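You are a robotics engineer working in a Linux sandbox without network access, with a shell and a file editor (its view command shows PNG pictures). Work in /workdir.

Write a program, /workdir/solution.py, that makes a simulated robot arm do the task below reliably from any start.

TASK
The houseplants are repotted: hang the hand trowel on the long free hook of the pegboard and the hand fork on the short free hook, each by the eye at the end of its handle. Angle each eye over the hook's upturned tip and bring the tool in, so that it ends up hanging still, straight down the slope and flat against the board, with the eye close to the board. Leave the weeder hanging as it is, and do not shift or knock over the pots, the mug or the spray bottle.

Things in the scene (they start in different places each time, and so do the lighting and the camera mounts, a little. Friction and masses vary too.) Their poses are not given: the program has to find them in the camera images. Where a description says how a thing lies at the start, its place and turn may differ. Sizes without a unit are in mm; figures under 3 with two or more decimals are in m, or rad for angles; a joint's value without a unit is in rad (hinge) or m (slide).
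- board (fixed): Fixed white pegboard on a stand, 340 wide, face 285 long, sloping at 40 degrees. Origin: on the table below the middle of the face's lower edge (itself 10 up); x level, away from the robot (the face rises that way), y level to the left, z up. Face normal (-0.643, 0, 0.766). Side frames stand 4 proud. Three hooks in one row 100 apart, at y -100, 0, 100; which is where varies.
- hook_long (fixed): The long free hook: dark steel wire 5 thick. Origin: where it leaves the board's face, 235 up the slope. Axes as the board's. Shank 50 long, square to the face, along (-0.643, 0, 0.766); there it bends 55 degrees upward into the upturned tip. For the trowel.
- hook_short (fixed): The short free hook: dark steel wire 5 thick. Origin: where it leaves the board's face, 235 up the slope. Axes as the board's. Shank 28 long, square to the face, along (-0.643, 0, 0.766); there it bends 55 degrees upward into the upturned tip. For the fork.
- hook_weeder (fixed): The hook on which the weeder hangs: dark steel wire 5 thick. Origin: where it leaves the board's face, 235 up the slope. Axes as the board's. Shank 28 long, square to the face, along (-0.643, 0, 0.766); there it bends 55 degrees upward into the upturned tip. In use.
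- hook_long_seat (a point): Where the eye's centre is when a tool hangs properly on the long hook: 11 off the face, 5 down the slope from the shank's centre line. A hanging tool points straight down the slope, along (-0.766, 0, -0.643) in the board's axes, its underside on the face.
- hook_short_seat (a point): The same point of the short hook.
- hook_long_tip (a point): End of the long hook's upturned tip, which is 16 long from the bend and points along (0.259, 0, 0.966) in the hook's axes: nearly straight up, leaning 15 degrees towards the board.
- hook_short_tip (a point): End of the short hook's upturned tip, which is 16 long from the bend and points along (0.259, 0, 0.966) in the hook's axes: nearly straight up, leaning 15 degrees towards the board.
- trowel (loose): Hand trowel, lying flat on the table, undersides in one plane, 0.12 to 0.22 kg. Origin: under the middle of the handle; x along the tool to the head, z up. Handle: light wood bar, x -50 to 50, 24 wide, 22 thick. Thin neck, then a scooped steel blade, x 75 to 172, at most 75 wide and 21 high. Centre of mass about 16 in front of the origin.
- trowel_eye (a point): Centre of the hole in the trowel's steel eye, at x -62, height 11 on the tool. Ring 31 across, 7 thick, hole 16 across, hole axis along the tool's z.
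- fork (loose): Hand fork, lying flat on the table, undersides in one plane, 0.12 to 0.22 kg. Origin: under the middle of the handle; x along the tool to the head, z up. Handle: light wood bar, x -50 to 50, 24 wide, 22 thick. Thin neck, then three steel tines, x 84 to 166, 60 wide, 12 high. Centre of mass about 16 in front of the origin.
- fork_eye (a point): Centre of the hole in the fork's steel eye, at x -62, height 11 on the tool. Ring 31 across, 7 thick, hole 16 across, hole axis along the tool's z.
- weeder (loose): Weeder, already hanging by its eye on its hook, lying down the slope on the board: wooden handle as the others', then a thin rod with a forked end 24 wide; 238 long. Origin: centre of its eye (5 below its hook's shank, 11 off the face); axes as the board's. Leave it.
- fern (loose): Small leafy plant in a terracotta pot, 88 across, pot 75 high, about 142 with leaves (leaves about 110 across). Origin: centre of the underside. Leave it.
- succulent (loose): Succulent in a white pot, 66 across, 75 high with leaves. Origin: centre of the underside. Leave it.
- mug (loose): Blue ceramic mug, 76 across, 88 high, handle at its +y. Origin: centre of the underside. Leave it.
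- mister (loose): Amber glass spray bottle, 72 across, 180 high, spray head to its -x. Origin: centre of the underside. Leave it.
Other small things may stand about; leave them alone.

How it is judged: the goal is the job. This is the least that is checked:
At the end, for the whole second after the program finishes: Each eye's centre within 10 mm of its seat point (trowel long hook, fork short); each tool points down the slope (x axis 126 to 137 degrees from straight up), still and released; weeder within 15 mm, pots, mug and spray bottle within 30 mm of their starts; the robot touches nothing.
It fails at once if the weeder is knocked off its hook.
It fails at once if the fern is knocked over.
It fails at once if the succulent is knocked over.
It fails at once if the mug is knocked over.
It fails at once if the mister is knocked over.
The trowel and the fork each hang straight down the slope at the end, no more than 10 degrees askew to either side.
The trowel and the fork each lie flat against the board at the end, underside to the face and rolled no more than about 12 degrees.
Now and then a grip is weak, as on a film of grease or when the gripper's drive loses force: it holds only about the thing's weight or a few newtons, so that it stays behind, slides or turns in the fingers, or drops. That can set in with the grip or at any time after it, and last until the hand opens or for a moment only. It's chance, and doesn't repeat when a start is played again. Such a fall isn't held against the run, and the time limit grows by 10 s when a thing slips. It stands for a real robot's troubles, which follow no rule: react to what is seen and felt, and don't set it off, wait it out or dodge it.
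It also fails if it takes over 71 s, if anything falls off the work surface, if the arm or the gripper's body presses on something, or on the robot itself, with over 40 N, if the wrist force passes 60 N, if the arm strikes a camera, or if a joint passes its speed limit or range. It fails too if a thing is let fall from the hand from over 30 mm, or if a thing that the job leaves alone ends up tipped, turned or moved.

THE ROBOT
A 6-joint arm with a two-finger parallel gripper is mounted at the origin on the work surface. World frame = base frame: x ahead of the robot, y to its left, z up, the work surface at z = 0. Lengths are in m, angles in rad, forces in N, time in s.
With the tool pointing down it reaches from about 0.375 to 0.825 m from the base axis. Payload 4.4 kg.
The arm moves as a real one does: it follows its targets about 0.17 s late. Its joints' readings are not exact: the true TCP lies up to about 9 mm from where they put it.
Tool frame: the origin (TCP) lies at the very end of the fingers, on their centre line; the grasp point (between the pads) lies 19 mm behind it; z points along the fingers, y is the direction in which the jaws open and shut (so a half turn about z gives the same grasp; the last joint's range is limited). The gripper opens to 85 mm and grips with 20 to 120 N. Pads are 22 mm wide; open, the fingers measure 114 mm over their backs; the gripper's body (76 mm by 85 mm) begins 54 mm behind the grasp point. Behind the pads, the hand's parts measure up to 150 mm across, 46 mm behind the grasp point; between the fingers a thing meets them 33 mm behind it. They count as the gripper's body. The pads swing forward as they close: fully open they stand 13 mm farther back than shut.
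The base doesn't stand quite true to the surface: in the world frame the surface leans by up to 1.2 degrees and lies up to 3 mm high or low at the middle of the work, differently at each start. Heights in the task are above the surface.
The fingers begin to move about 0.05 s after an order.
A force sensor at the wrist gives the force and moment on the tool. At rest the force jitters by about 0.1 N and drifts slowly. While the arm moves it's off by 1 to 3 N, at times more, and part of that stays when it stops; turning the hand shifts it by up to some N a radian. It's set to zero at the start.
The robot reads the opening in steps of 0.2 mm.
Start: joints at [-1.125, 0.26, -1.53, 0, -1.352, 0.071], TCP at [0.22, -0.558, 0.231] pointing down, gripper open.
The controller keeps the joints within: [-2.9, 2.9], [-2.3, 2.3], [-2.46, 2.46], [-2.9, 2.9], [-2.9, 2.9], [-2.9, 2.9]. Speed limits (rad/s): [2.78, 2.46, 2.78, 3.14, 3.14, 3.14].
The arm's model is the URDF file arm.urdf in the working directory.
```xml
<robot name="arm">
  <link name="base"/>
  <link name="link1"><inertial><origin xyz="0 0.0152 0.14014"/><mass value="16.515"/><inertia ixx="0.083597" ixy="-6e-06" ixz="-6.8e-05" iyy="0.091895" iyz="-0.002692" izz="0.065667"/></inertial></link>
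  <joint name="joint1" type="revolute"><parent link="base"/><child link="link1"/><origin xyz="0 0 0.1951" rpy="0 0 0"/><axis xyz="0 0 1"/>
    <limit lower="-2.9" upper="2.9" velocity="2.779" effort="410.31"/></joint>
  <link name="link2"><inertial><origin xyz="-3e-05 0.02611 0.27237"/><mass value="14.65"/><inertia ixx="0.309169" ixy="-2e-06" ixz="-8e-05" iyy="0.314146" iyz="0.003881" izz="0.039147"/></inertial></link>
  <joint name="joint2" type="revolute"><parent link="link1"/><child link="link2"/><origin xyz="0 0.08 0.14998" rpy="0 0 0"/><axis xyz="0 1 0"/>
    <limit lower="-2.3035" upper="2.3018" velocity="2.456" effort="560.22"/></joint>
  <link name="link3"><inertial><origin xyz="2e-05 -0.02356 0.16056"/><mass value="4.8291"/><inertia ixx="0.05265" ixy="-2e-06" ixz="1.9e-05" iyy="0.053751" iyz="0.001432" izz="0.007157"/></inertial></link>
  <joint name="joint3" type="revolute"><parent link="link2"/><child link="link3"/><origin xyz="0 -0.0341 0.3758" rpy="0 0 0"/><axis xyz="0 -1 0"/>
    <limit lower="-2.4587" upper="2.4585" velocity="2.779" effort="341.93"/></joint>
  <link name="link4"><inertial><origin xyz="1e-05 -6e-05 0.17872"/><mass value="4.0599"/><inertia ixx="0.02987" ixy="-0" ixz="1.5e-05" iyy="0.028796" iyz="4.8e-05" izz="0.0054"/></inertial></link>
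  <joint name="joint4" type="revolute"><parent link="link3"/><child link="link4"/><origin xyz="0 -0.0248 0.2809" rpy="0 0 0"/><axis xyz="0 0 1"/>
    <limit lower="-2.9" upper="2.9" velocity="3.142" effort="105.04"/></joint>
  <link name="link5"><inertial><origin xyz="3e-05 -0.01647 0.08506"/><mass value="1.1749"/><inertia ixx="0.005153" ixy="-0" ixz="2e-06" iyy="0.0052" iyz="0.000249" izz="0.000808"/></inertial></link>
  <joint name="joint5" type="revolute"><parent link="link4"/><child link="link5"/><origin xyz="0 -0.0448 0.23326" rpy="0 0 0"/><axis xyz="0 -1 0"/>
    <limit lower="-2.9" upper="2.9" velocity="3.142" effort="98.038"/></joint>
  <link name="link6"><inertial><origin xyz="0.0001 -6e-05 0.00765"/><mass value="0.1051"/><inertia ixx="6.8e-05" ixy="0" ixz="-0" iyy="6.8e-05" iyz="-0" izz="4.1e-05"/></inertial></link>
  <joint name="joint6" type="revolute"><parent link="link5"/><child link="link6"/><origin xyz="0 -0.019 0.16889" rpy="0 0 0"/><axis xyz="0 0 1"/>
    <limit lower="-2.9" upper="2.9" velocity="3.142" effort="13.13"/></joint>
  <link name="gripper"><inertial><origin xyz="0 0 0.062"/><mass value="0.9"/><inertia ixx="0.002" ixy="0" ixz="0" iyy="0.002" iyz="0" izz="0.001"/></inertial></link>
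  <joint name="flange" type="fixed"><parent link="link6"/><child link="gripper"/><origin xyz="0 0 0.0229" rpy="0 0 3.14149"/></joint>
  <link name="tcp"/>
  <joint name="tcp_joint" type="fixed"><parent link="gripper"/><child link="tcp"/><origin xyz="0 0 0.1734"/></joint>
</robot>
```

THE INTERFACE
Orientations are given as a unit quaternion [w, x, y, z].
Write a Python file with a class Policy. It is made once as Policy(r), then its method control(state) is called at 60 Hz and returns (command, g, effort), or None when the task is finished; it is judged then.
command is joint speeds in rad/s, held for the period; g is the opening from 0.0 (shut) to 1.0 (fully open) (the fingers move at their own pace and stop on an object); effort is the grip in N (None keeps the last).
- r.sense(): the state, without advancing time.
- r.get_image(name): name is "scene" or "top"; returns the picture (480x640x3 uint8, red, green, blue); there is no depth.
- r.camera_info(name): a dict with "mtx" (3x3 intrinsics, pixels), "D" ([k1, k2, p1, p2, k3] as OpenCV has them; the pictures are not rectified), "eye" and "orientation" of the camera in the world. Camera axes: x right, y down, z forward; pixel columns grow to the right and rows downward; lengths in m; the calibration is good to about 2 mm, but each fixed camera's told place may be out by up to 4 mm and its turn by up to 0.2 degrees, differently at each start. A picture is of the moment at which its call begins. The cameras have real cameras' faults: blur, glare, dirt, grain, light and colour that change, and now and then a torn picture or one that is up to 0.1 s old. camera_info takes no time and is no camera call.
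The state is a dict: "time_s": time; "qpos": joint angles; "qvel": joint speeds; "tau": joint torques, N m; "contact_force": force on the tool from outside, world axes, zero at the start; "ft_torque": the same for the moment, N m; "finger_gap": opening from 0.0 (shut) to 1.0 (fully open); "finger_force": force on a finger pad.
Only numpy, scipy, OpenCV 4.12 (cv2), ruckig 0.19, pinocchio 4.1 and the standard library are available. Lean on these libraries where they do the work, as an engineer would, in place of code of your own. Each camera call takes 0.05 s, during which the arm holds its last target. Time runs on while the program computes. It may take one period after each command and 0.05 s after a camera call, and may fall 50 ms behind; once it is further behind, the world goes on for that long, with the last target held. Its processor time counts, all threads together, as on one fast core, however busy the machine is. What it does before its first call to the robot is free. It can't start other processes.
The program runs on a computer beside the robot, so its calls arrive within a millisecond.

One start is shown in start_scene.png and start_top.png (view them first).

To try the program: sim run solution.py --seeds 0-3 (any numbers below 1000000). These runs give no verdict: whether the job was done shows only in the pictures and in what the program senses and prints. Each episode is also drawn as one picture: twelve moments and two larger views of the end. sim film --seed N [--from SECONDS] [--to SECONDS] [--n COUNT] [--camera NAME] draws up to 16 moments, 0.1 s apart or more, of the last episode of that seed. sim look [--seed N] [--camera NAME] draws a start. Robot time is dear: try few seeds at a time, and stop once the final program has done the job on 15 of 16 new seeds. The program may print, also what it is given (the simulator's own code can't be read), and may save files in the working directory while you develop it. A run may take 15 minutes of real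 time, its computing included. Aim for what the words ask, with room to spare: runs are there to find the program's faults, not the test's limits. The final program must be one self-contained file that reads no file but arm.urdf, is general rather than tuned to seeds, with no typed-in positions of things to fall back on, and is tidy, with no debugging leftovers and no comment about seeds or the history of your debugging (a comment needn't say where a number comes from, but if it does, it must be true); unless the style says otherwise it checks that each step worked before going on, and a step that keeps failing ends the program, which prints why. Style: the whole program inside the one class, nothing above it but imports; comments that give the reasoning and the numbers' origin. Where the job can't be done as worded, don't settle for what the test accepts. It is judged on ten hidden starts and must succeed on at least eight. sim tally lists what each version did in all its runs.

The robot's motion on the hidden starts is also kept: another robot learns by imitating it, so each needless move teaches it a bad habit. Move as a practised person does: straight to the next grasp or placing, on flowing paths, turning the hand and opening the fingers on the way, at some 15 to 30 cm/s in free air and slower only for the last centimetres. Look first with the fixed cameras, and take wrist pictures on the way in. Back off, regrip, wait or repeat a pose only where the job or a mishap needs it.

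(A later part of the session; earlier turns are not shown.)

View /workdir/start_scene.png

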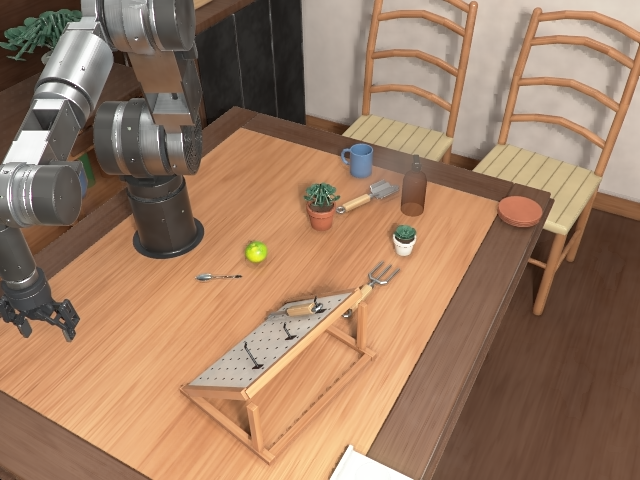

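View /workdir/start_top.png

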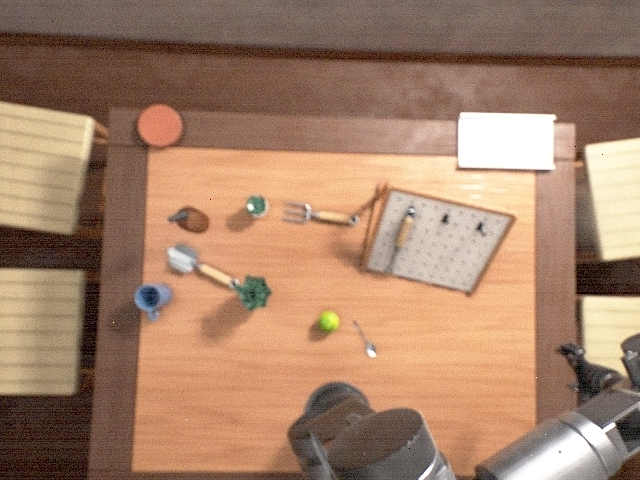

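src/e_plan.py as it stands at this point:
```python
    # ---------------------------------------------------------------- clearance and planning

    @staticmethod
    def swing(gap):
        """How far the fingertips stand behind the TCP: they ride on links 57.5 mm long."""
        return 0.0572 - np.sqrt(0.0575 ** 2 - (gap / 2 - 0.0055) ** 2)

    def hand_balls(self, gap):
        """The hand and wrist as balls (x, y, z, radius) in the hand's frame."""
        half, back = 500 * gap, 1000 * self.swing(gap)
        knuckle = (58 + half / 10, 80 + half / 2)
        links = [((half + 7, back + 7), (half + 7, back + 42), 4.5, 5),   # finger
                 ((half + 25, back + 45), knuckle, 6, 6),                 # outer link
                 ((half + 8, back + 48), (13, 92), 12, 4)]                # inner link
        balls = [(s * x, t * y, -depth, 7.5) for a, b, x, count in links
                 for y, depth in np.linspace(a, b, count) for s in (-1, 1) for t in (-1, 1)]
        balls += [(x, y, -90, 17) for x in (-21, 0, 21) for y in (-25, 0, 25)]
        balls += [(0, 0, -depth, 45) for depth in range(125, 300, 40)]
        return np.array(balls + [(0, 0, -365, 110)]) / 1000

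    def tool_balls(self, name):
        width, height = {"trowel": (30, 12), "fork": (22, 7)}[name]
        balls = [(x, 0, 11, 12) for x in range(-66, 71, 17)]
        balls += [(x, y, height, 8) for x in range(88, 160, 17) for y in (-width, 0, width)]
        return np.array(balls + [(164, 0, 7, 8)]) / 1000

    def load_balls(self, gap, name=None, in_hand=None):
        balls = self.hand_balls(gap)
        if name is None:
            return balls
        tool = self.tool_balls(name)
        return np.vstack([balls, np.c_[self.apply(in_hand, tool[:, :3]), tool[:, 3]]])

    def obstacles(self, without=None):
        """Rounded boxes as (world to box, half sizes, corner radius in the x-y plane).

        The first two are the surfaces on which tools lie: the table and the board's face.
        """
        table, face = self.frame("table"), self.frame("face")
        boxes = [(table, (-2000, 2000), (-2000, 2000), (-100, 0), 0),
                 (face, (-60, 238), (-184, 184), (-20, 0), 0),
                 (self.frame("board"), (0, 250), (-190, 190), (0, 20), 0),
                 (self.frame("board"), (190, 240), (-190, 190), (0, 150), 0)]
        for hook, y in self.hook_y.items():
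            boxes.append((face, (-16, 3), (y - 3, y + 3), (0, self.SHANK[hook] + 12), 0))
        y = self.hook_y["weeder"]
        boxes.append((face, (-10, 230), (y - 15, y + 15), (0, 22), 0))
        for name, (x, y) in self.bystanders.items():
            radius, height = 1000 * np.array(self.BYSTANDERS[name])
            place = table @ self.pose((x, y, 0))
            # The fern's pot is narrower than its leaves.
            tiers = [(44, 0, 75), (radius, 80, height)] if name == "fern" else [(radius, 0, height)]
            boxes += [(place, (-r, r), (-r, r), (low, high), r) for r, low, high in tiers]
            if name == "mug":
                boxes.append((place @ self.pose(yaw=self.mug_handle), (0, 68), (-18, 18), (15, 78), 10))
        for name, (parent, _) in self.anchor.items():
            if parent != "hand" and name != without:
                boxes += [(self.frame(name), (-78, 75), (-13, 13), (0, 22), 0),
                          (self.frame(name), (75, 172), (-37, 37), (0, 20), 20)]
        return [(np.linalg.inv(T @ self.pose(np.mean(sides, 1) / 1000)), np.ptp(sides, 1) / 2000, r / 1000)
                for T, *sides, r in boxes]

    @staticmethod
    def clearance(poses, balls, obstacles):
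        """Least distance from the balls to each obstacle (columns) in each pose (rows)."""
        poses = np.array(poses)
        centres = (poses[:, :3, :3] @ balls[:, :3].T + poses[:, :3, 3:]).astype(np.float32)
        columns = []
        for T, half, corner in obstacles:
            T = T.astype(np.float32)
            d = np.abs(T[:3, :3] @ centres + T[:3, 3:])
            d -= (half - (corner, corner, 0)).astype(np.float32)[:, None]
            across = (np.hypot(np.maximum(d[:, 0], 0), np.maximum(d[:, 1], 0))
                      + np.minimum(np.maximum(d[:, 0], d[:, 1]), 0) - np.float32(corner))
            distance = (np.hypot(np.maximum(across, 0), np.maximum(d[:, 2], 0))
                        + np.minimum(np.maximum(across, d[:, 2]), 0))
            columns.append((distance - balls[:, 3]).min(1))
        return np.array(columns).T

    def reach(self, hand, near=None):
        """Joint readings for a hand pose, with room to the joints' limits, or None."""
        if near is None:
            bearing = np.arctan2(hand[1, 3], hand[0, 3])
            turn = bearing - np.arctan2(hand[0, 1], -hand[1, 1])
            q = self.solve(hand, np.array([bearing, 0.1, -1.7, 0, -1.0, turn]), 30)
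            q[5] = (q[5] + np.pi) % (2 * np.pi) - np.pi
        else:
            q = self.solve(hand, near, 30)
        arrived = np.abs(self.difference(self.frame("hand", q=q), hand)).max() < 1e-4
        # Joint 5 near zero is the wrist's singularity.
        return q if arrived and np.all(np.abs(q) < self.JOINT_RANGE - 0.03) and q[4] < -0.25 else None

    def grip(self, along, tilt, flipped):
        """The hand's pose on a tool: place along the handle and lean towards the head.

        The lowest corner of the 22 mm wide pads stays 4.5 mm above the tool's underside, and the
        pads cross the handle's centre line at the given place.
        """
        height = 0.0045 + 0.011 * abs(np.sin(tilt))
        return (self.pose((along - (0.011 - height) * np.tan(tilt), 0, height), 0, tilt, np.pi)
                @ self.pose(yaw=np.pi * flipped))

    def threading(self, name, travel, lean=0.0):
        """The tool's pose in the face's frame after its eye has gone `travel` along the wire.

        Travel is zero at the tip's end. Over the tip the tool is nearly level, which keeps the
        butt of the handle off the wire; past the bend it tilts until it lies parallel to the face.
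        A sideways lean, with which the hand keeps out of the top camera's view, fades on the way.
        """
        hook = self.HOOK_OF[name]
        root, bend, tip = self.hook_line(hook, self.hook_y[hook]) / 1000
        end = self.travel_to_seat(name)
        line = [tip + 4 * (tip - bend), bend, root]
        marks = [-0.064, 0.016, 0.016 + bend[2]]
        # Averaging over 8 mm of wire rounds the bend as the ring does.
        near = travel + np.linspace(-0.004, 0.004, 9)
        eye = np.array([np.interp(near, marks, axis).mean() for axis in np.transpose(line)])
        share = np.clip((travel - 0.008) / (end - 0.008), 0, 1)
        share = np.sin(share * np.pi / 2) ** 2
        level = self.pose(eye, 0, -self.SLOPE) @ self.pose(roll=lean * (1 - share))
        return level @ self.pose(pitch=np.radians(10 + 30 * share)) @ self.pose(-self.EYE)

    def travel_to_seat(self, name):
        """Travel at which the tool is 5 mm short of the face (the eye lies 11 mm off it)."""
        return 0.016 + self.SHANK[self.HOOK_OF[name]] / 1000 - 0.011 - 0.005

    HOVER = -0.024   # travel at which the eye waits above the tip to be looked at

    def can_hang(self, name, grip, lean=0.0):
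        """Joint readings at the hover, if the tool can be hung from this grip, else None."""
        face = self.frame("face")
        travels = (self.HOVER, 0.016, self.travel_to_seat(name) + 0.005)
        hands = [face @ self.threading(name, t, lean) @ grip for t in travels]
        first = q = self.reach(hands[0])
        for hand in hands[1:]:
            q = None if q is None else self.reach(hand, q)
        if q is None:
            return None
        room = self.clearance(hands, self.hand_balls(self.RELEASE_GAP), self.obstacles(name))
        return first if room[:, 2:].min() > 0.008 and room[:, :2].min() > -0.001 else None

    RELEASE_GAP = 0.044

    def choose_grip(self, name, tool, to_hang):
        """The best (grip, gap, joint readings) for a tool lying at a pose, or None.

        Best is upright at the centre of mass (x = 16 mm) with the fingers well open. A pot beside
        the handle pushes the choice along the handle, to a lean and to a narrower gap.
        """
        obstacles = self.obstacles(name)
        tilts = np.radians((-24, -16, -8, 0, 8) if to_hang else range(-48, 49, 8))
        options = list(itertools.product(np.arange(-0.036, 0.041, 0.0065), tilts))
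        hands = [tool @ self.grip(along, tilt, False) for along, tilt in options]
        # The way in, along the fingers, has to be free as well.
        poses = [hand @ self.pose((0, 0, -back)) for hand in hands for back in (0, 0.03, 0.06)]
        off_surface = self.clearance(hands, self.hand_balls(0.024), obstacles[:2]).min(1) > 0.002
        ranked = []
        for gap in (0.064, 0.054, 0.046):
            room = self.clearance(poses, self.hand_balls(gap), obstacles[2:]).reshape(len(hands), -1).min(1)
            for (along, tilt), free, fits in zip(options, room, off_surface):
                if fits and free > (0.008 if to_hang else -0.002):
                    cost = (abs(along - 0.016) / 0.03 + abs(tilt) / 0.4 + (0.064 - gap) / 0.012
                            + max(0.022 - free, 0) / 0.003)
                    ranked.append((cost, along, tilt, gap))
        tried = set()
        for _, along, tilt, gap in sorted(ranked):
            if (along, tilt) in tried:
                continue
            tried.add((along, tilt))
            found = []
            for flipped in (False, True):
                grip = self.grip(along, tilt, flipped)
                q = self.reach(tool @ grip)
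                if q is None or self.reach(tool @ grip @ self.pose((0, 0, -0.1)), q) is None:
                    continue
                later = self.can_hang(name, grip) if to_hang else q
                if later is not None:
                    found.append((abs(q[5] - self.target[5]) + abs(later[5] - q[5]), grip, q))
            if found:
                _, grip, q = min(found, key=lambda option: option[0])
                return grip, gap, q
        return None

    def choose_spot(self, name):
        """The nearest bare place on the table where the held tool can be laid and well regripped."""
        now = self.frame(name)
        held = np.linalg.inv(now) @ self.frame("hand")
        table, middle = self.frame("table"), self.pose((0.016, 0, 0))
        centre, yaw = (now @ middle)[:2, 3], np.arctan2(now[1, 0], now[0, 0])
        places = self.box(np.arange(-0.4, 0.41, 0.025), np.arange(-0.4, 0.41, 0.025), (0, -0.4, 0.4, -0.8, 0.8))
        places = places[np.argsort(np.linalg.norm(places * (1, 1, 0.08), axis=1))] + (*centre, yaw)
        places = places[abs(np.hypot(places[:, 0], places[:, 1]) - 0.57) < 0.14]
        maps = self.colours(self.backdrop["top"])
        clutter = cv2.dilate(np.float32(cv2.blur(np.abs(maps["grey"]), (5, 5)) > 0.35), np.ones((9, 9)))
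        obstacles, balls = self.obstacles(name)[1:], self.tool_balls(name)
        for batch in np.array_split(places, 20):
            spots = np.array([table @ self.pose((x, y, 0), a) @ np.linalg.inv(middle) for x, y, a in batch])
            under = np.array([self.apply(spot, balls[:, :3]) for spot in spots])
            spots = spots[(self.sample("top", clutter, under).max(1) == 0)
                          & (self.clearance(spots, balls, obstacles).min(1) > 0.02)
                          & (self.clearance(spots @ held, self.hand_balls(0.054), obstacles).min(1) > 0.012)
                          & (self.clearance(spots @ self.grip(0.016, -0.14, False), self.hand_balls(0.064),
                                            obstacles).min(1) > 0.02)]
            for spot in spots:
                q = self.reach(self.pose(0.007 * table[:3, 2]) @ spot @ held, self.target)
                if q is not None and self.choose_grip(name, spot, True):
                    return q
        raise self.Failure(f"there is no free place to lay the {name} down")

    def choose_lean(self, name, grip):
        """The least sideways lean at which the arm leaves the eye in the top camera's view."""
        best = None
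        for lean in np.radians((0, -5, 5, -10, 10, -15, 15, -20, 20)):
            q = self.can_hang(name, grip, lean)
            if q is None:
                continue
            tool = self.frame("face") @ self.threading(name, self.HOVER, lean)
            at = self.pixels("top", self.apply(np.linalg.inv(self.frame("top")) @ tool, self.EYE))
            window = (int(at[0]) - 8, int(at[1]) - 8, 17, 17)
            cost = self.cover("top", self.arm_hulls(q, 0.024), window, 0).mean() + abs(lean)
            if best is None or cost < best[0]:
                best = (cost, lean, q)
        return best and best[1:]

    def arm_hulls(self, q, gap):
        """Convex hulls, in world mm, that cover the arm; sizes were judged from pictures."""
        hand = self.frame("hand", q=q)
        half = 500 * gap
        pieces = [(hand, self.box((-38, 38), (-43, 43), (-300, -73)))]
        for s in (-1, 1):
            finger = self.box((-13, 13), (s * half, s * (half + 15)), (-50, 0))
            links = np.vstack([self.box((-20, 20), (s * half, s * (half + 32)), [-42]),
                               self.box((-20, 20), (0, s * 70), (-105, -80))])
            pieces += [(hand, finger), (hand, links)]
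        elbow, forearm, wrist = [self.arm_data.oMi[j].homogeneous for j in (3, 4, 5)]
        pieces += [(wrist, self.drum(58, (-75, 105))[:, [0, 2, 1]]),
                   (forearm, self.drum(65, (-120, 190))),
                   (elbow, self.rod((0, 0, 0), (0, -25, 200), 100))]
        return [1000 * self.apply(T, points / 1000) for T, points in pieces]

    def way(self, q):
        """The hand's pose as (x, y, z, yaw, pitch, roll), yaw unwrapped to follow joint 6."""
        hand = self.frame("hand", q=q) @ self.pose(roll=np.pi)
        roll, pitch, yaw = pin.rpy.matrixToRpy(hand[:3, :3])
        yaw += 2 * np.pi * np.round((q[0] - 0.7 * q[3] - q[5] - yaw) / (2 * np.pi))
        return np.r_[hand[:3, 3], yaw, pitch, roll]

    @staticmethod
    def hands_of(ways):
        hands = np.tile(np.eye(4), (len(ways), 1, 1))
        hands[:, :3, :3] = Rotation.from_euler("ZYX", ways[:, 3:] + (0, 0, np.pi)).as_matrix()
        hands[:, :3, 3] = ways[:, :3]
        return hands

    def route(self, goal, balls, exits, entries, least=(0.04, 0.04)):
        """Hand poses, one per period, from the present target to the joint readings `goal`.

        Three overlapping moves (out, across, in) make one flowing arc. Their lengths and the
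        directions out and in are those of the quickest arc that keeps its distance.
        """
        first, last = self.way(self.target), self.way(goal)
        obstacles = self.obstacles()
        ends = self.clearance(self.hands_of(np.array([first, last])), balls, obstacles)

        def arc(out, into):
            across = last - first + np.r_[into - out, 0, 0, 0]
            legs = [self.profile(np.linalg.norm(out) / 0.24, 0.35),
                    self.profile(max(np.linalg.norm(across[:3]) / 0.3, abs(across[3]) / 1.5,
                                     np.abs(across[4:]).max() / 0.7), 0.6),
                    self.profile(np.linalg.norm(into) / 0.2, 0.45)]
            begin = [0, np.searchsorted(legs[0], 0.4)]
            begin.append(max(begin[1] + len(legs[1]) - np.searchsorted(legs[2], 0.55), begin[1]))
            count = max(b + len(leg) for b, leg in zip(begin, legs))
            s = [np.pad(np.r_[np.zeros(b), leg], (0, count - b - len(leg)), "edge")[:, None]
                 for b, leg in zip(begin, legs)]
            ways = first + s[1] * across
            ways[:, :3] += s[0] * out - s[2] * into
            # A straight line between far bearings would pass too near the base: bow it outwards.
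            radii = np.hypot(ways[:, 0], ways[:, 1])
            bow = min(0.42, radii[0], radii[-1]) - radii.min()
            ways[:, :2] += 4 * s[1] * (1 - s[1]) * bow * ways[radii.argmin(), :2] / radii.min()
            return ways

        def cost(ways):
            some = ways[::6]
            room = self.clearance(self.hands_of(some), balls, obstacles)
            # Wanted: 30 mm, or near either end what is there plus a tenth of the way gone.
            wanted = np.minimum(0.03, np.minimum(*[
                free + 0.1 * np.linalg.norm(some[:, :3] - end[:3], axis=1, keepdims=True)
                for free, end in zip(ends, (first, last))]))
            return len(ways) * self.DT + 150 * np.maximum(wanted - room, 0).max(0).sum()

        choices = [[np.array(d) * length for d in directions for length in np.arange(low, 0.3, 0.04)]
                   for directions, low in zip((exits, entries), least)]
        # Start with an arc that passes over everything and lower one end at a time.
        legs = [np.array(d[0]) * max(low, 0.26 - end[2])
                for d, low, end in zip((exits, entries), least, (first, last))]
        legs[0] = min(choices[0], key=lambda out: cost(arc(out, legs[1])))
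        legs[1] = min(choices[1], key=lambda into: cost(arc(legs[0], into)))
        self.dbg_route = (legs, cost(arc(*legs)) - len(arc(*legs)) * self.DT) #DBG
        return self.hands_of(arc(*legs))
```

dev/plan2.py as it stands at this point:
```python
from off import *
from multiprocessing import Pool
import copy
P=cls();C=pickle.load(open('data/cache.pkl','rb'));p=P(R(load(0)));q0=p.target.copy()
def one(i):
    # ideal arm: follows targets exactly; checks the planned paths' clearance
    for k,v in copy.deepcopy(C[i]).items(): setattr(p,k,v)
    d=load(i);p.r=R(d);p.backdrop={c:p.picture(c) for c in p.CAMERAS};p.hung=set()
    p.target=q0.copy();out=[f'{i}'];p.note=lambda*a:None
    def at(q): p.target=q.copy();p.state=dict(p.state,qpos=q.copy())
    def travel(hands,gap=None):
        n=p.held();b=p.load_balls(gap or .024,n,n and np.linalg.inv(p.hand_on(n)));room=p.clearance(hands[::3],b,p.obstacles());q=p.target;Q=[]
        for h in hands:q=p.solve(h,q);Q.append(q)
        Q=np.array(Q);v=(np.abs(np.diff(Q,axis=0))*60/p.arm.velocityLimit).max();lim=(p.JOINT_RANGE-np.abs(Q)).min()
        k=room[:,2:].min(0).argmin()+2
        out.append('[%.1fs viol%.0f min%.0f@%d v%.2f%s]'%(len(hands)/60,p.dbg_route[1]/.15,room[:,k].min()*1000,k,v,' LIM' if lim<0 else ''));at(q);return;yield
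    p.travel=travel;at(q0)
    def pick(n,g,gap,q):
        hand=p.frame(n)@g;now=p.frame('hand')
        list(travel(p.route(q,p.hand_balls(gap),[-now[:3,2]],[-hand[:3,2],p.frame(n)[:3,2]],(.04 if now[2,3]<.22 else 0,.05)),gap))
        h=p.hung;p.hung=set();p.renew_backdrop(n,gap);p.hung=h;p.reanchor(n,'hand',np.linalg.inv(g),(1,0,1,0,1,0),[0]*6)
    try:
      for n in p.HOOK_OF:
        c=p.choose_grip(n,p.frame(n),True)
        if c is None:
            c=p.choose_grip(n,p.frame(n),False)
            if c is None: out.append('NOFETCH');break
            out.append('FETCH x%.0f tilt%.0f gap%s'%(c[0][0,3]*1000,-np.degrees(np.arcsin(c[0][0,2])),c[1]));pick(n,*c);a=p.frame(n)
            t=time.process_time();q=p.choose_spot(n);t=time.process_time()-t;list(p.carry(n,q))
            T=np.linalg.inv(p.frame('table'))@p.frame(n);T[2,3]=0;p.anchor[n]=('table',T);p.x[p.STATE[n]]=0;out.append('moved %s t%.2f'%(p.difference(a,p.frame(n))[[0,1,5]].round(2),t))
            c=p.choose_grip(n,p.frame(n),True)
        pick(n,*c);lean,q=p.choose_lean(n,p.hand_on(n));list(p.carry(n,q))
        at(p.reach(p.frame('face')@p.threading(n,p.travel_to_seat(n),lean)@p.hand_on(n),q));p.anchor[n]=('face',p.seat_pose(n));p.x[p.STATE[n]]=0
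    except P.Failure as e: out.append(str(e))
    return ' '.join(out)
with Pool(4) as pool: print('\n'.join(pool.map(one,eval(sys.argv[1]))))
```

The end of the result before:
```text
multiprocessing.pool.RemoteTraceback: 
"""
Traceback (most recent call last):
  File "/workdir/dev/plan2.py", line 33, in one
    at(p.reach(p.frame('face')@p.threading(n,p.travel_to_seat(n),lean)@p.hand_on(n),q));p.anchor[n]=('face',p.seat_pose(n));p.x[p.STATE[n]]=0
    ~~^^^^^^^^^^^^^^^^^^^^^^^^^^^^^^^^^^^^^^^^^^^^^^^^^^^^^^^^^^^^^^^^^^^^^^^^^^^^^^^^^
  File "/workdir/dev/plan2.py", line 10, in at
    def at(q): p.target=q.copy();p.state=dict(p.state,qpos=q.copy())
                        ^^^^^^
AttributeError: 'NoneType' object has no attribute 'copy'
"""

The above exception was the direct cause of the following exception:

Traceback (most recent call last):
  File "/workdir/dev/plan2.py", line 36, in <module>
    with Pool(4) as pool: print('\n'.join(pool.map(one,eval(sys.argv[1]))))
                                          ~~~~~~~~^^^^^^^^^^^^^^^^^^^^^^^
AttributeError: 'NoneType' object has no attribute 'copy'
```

```bash
cd /workdir; python3 - <<'E'
s=open('src/e_plan.py').read()
s=s.replace("def reach(self, hand, near=None):","def reach(self, hand, near=None, spare=0.03):").replace("self.JOINT_RANGE - 0.03) and q[4] < -0.25","self.JOINT_RANGE - spare) and q[4] < -0.2 - spare")
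s=s.replace('''    def can_hang(self, name, grip, lean=0.0):
        """Joint readings at the hover, if the tool can be hung from this grip, else None."""''','''    def can_hang(self, name, grip, lean=0.0, spare=0.0):
        """Joint readings at the hover, if the tool can be hung from this grip, else None.

        A plan asks for spare room (in rad) so that it survives the later corrections.
        """''').replace("first = q = self.reach(hands[0])","first = q = self.reach(hands[0], None, spare)").replace("else self.reach(hand, q)","else self.reach(hand, q, spare)").replace("room[:, 2:].min() > 0.008 and","room[:, 2:].min() > 0.002 + spare / 10 and")
s=s.replace("self.can_hang(name, grip) if to_hang","self.can_hang(name, grip, spare=0.06) if to_hang").replace("q = self.can_hang(name, grip, lean)\n","q = self.can_hang(name, grip, lean, 0.04 if lean else 0.0)\n")
open('src/e_plan.py','w').write(s)
E
sed -i "s/at(p.reach(p.frame('face')/at(p.solve(p.frame('face')/" dev/plan2.py; export OMP_NUM_THREADS=1 OPENBLAS_NUM_THREADS=1; python3 dev/plan2.py "range(64)"
```

```text
0 [3.5s viol0 min18@14 v0.20] [2.5s viol0 min6@4 v0.63] [2.9s viol0 min18@16 v0.33] [3.9s viol0 min6@5 v0.34]
1 [3.9s viol0 min9@10 v0.33] [3.1s viol0 min6@4 v0.47] [3.9s viol6 min14@4 v0.37] [4.1s viol0 min6@5 v0.43]
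2 [4.5s viol0 min18@14 v0.24] [3.9s viol1 min6@4 v0.41] [3.3s viol0 min18@16 v0.73] [3.2s viol0 min6@5 v0.39]
3 [4.2s viol0 min18@14 v0.29] [3.0s viol10 min1@8 v0.35] [2.2s viol2 min9@14 v0.62] [2.5s viol0 min6@5 v0.36]
4 [3.8s viol0 min18@14 v0.25] [2.5s viol0 min6@4 v0.66] [3.3s viol1 min18@16 v0.35] [3.7s viol0 min6@5 v0.35]
5 [3.2s viol0 min18@14 v0.28] [2.2s viol0 min6@4 v0.71] [3.6s viol0 min18@16 v0.31] [3.1s viol0 min6@5 v0.49]
6 [3.7s viol0 min18@14 v0.25] [2.5s viol0 min6@4 v0.65] FETCH x22 tilt-0 gap0.064 [3.3s viol4 min18@16 v0.33] [2.5s viol8 min21@9 v0.58] moved [ 0.02 -0.01 -0.  ] t0.04 [1.8s viol0 min18@16 v0.79] [3.7s viol6 min6@5 v0.31]
7 FETCH x35 tilt8 gap0.064 [4.7s viol0 min18@14 v0.27] [1.8s viol0 min27@13 v1.14] moved [0.02 0.03 0.  ] t0.04 [1.6s viol2 min18@14 v0.82] [3.4s viol0 min6@4 v0.37] [2.5s viol0 min18@16 v0.67] [2.3s viol0 min6@5 v0.85]
8 [3.6s viol1 min18@14 v0.28] [2.7s viol0 min6@4 v0.55] [3.4s viol0 min14@4 v0.33] [3.6s viol0 min6@5 v0.29]
9 [4.6s viol5 min18@14 v0.27] [3.3s viol0 min6@4 v0.32] [2.6s viol4 min18@16 v1.03 LIM] [2.6s viol0 min6@5 v0.75]
10 [4.8s viol1 min18@14 v0.28] [3.8s viol0 min6@4 v0.37] [3.1s viol0 min18@4 v0.76] [3.1s viol0 min6@5 v0.33]
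11 [3.9s viol1 min14@9 v0.26] [3.1s viol0 min6@4 v0.26] [4.0s viol2 min14@4 v0.26] [3.5s viol0 min6@5 v0.34]
12 [4.3s viol0 min18@9 v0.29] [3.2s viol5 min6@4 v0.34] [3.9s viol1 min14@4 v0.63] [3.8s viol0 min6@5 v0.35]
13 [4.0s viol0 min18@14 v0.23] [2.9s viol16 min-7@8 v0.54] [2.2s viol0 min18@16 v0.70] [2.5s viol0 min6@5 v0.43]
14 FETCH x16 tilt-0 gap0.064 [4.7s viol0 min18@14 v0.26] [1.9s viol1 min29@13 v0.87] moved [ 0.    0.01 -0.4 ] t0.13 [3.3s viol0 min18@14 v0.53] [4.0s viol0 min6@4 v0.44] [2.3s viol0 min18@16 v0.63 LIM] [3.0s viol44 min-12@9 v0.45]
15 [4.6s viol0 min18@14 v0.24] [3.5s viol0 min6@4 v0.38] [2.3s viol0 min18@16 v0.47] [2.0s viol0 min6@5 v0.39]
16 [4.7s viol1 min18@14 v0.26] [3.7s viol0 min6@4 v0.30] [2.4s viol0 min18@16 v0.76 LIM] [2.4s viol0 min6@5 v0.48]
17 [3.9s viol0 min10@10 v0.25] [2.5s viol0 min6@4 v0.41] [3.4s viol1 min18@16 v0.40 LIM] [3.8s viol0 min6@5 v0.32]
18 FETCH x-35 tilt-24 gap0.064 [4.0s viol2 min8@9 v0.30] [2.9s viol1 min9@9 v0.33] moved [ 0.15 -0.25  0.4 ] t0.11 [1.9s viol4 min13@11 v0.54] [3.0s viol0 min6@4 v0.26] [3.3s viol5 min18@16 v0.45] [3.6s viol0 min6@5 v0.31]
19 [3.7s viol1 min18@14 v0.25] [2.4s viol0 min6@4 v0.39] [3.5s viol1 min14@4 v0.38] [3.7s viol0 min6@5 v0.25]
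20 FETCH x37 tilt48 gap0.064 [4.7s viol3 min13@15 v0.34] [1.8s viol0 min31@9 v0.32] moved [ 0.02 -0.05 -0.  ] t0.05 [3.8s viol6 min18@15 v0.41] [3.1s viol0 min6@4 v0.31] [2.3s viol3 min18@16 v0.56] [2.8s viol0 min6@5 v0.39]
21 [3.4s viol0 min18@14 v0.29] [2.5s viol0 min6@4 v0.51] [3.5s viol1 min18@16 v0.29] [3.2s viol0 min6@5 v0.29]
22 [4.6s viol0 min18@14 v0.26] [3.7s viol0 min6@4 v0.31] [2.4s viol1 min18@16 v1.19 LIM] [2.3s viol0 min6@5 v0.71]
23 FETCH x37 tilt48 gap0.064 [4.0s viol3 min13@15 v0.20] [2.2s viol24 min1@9 v0.75] moved [-0.02  0.07 -0.  ] t0.03 [2.9s viol10 min18@15 v0.70] [3.9s viol9 min6@4 v0.30] [2.8s viol0 min18@16 v0.36] [2.1s viol0 min6@5 v0.53]
24 [4.5s viol1 min18@14 v0.26] [3.8s viol1 min6@4 v0.31] [2.8s viol0 min18@16 v1.21 LIM] [2.4s viol0 min6@5 v0.80]
25 [3.7s viol4 min18@14 v0.25] [3.0s viol0 min6@4 v0.25] [4.0s viol1 min18@16 v0.92 LIM] [3.4s viol0 min6@5 v0.39]
26 [3.8s viol0 min18@14 v0.36] [3.0s viol0 min6@4 v0.71] [3.0s viol5 min18@16 v0.59 LIM] [3.5s viol5 min6@5 v0.41]
27 [4.3s viol0 min18@14 v0.25] [3.3s viol0 min6@4 v0.34] [3.2s viol0 min18@16 v0.26] [3.5s viol17 min-3@8 v0.32]
28 FETCH x16 tilt-0 gap0.064 [3.7s viol1 min18@14 v0.25] [1.9s viol0 min23@10 v0.84] moved [ 0.    0.01 -0.4 ] t0.17 [3.3s viol0 min18@14 v0.49] [3.5s viol1 min6@4 v0.37] [3.3s viol0 min18@16 v1.08 LIM] [3.0s viol0 min6@5 v0.45]
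29 [3.9s viol0 min18@14 v0.38] [3.5s viol0 min6@4 v0.43] [4.2s viol0 min18@16 v0.31] [3.6s viol0 min6@5 v0.28]
30 FETCH x15 tilt16 gap0.064 [4.4s viol0 min18@14 v0.26] [1.7s viol0 min24@9 v0.43] moved [ 0.04  0.03 -0.4 ] t0.04 [2.3s viol0 min18@14 v0.72] [3.2s viol0 min6@4 v0.63] [2.7s viol0 min18@16 v0.50] [2.1s viol0 min6@5 v0.47]
31 [3.6s viol0 min18@14 v0.25] [2.5s viol0 min6@4 v0.48] [3.9s viol0 min18@16 v0.34] [3.7s viol9 min6@5 v0.29]
32 [4.2s viol0 min18@14 v0.23] [3.5s viol17 min-5@8 v0.35] [2.6s viol0 min18@16 v0.49] [2.8s viol0 min6@5 v0.32]
33 [4.4s viol2 min18@14 v0.26] [4.3s viol4 min6@4 v0.39] [4.5s viol1 min18@16 v0.46] [2.5s viol0 min6@5 v0.31]
34 [3.2s viol1 min18@14 v0.25] [2.4s viol1 min-8@8 v0.51] [3.6s viol0 min18@16 v0.51] [3.6s viol0 min6@5 v0.36]
35 [4.4s viol0 min18@14 v0.26] [2.7s viol46 min-37@8 v0.50] [2.7s viol1 min18@16 v0.89 LIM] [3.2s viol0 min6@5 v0.32]
36 [4.5s viol0 min18@14 v0.22] [3.8s viol0 min6@4 v0.37] [2.8s viol0 min18@16 v0.26] [3.0s viol0 min6@5 v0.83]
37 [3.6s viol0 min18@14 v0.24] [2.3s viol0 min6@4 v0.50] [3.3s viol0 min18@16 v0.51] [3.2s viol0 min6@5 v0.31]
38 [3.9s viol1 min18@14 v0.26] [2.7s viol43 min-16@8 v0.45] [4.2s viol0 min18@16 v1.26 LIM] [3.9s viol0 min6@5 v0.36]
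39 [4.5s viol0 min18@14 v0.28] [3.6s viol4 min6@4 v0.46] [3.1s viol0 min18@16 v0.34] [2.6s viol1 min6@5 v0.34]
40 [4.3s viol0 min18@14 v0.25] [3.0s viol0 min6@4 v0.41] [3.8s viol2 min18@16 v0.65] [3.7s viol0 min6@5 v0.73 LIM]
41 [3.7s viol0 min18@14 v0.27] [3.1s viol0 min6@4 v0.37] [4.3s viol0 min18@16 v0.90] [4.1s viol0 min6@5 v0.43]
42 [4.3s viol0 min18@14 v0.26] [3.6s viol0 min6@4 v0.31] [3.1s viol0 min18@16 v0.45] [2.4s viol37 min-8@8 v0.38]
43 [3.6s viol0 min18@14 v0.31] [3.1s viol0 min6@4 v0.34] [3.7s viol0 min18@16 v0.38] [3.9s viol0 min6@5 v0.42]
44 [3.6s viol0 min18@14 v0.25] [3.2s viol0 min6@4 v0.39] [4.0s viol0 min18@16 v0.92 LIM] [3.6s viol0 min6@5 v0.39]
45 [3.7s viol2 min14@9 v0.27] [3.2s viol5 min-5@8 v0.34] FETCH x16 tilt-0 gap0.064 [3.4s viol1 min18@16 v0.33] [1.9s viol0 min2@11 v0.53] moved [-0.01  0.01  0.4 ] t0.12 [3.6s viol0 min18@16 v0.49] [3.8s viol0 min6@5 v0.42]
46 [3.7s viol1 min18@14 v0.25] [2.1s viol0 min6@4 v0.64] [3.3s viol1 min18@16 v0.44] [4.7s viol18 min6@5 v0.45]
47 [3.6s viol0 min18@14 v0.25] [2.0s viol0 min6@4 v0.51] [2.8s viol0 min18@16 v0.53] [3.1s viol0 min6@5 v0.40]
48 [4.0s viol2 min18@14 v0.32] [3.3s viol8 min6@4 v0.40] [3.3s viol0 min18@16 v0.42 LIM] [4.1s viol0 min6@5 v0.39]
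49 [4.5s viol1 min18@14 v0.25] [3.6s viol0 min6@4 v0.31] [2.7s viol1 min18@16 v0.53 LIM] [2.6s viol20 min6@5 v0.54]
50 [4.4s viol0 min18@14 v0.29] [3.4s viol0 min6@4 v0.51] [2.9s viol0 min18@16 v0.41] [2.9s viol27 min-2@8 v0.32]
51 [4.2s viol0 min18@14 v0.26] [3.3s viol0 min6@4 v0.36] [2.5s viol2 min13@14 v0.59] [2.3s viol11 min4@8 v0.49]
52 [4.2s viol0 min18@14 v0.27] [3.3s viol0 min6@4 v0.30] [2.6s viol0 min18@16 v0.77] [2.9s viol0 min6@5 v0.31]
53 [4.0s viol3 min18@14 v0.24] [2.3s viol1 min6@4 v0.21] [3.0s viol0 min18@16 v0.81] [3.1s viol0 min6@5 v0.36]
54 [4.5s viol0 min18@14 v0.25] [3.0s viol0 min6@4 v0.68] [2.2s viol0 min18@16 v0.33] [2.0s viol0 min6@5 v0.69]
55 [3.8s viol1 min18@14 v0.25] [3.0s viol0 min6@4 v0.56] [3.8s viol0 min18@16 v0.39] [4.0s viol1 min6@5 v0.46]
56 [2.7s viol0 min18@14 v0.43] [2.3s viol0 min6@4 v0.63] [3.2s viol0 min18@16 v0.40] [3.4s viol0 min6@5 v0.28]
57 [3.7s viol4 min18@14 v0.25] [2.3s viol0 min6@4 v0.48] [2.9s viol1 min18@16 v0.44] [3.1s viol0 min6@5 v0.35]
58 [3.6s viol0 min18@14 v0.25] [3.0s viol0 min6@4 v0.29] [4.1s viol1 min18@16 v0.32 LIM] [3.4s viol0 min6@5 v0.37]
59 [4.4s viol1 min18@14 v0.26] [3.1s viol0 min6@4 v0.35] [2.4s viol0 min18@16 v0.37] [2.3s viol0 min6@5 v0.90]
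60 [3.0s viol0 min18@14 v0.36] [2.3s viol0 min6@4 v0.69] [4.2s viol0 min18@16 v0.37 LIM] [3.2s viol0 min6@5 v0.57]
61 [3.6s viol1 min18@14 v0.25] [2.0s viol0 min-2@2 v0.35] [2.8s viol2 min16@8 v1.06] [3.0s viol1 min6@5 v0.36]
62 [3.6s viol0 min18@14 v0.25] [1.9s viol17 min-8@8 v0.69] [3.4s viol1 min18@16 v0.40 LIM] [3.9s viol8 min6@5 v0.30]
63 [3.7s viol1 min18@14 v0.23] [2.7s viol5 min6@4 v0.36] [2.5s viol0 min18@4 v0.59] [2.4s viol0 min6@5 v0.72]
```

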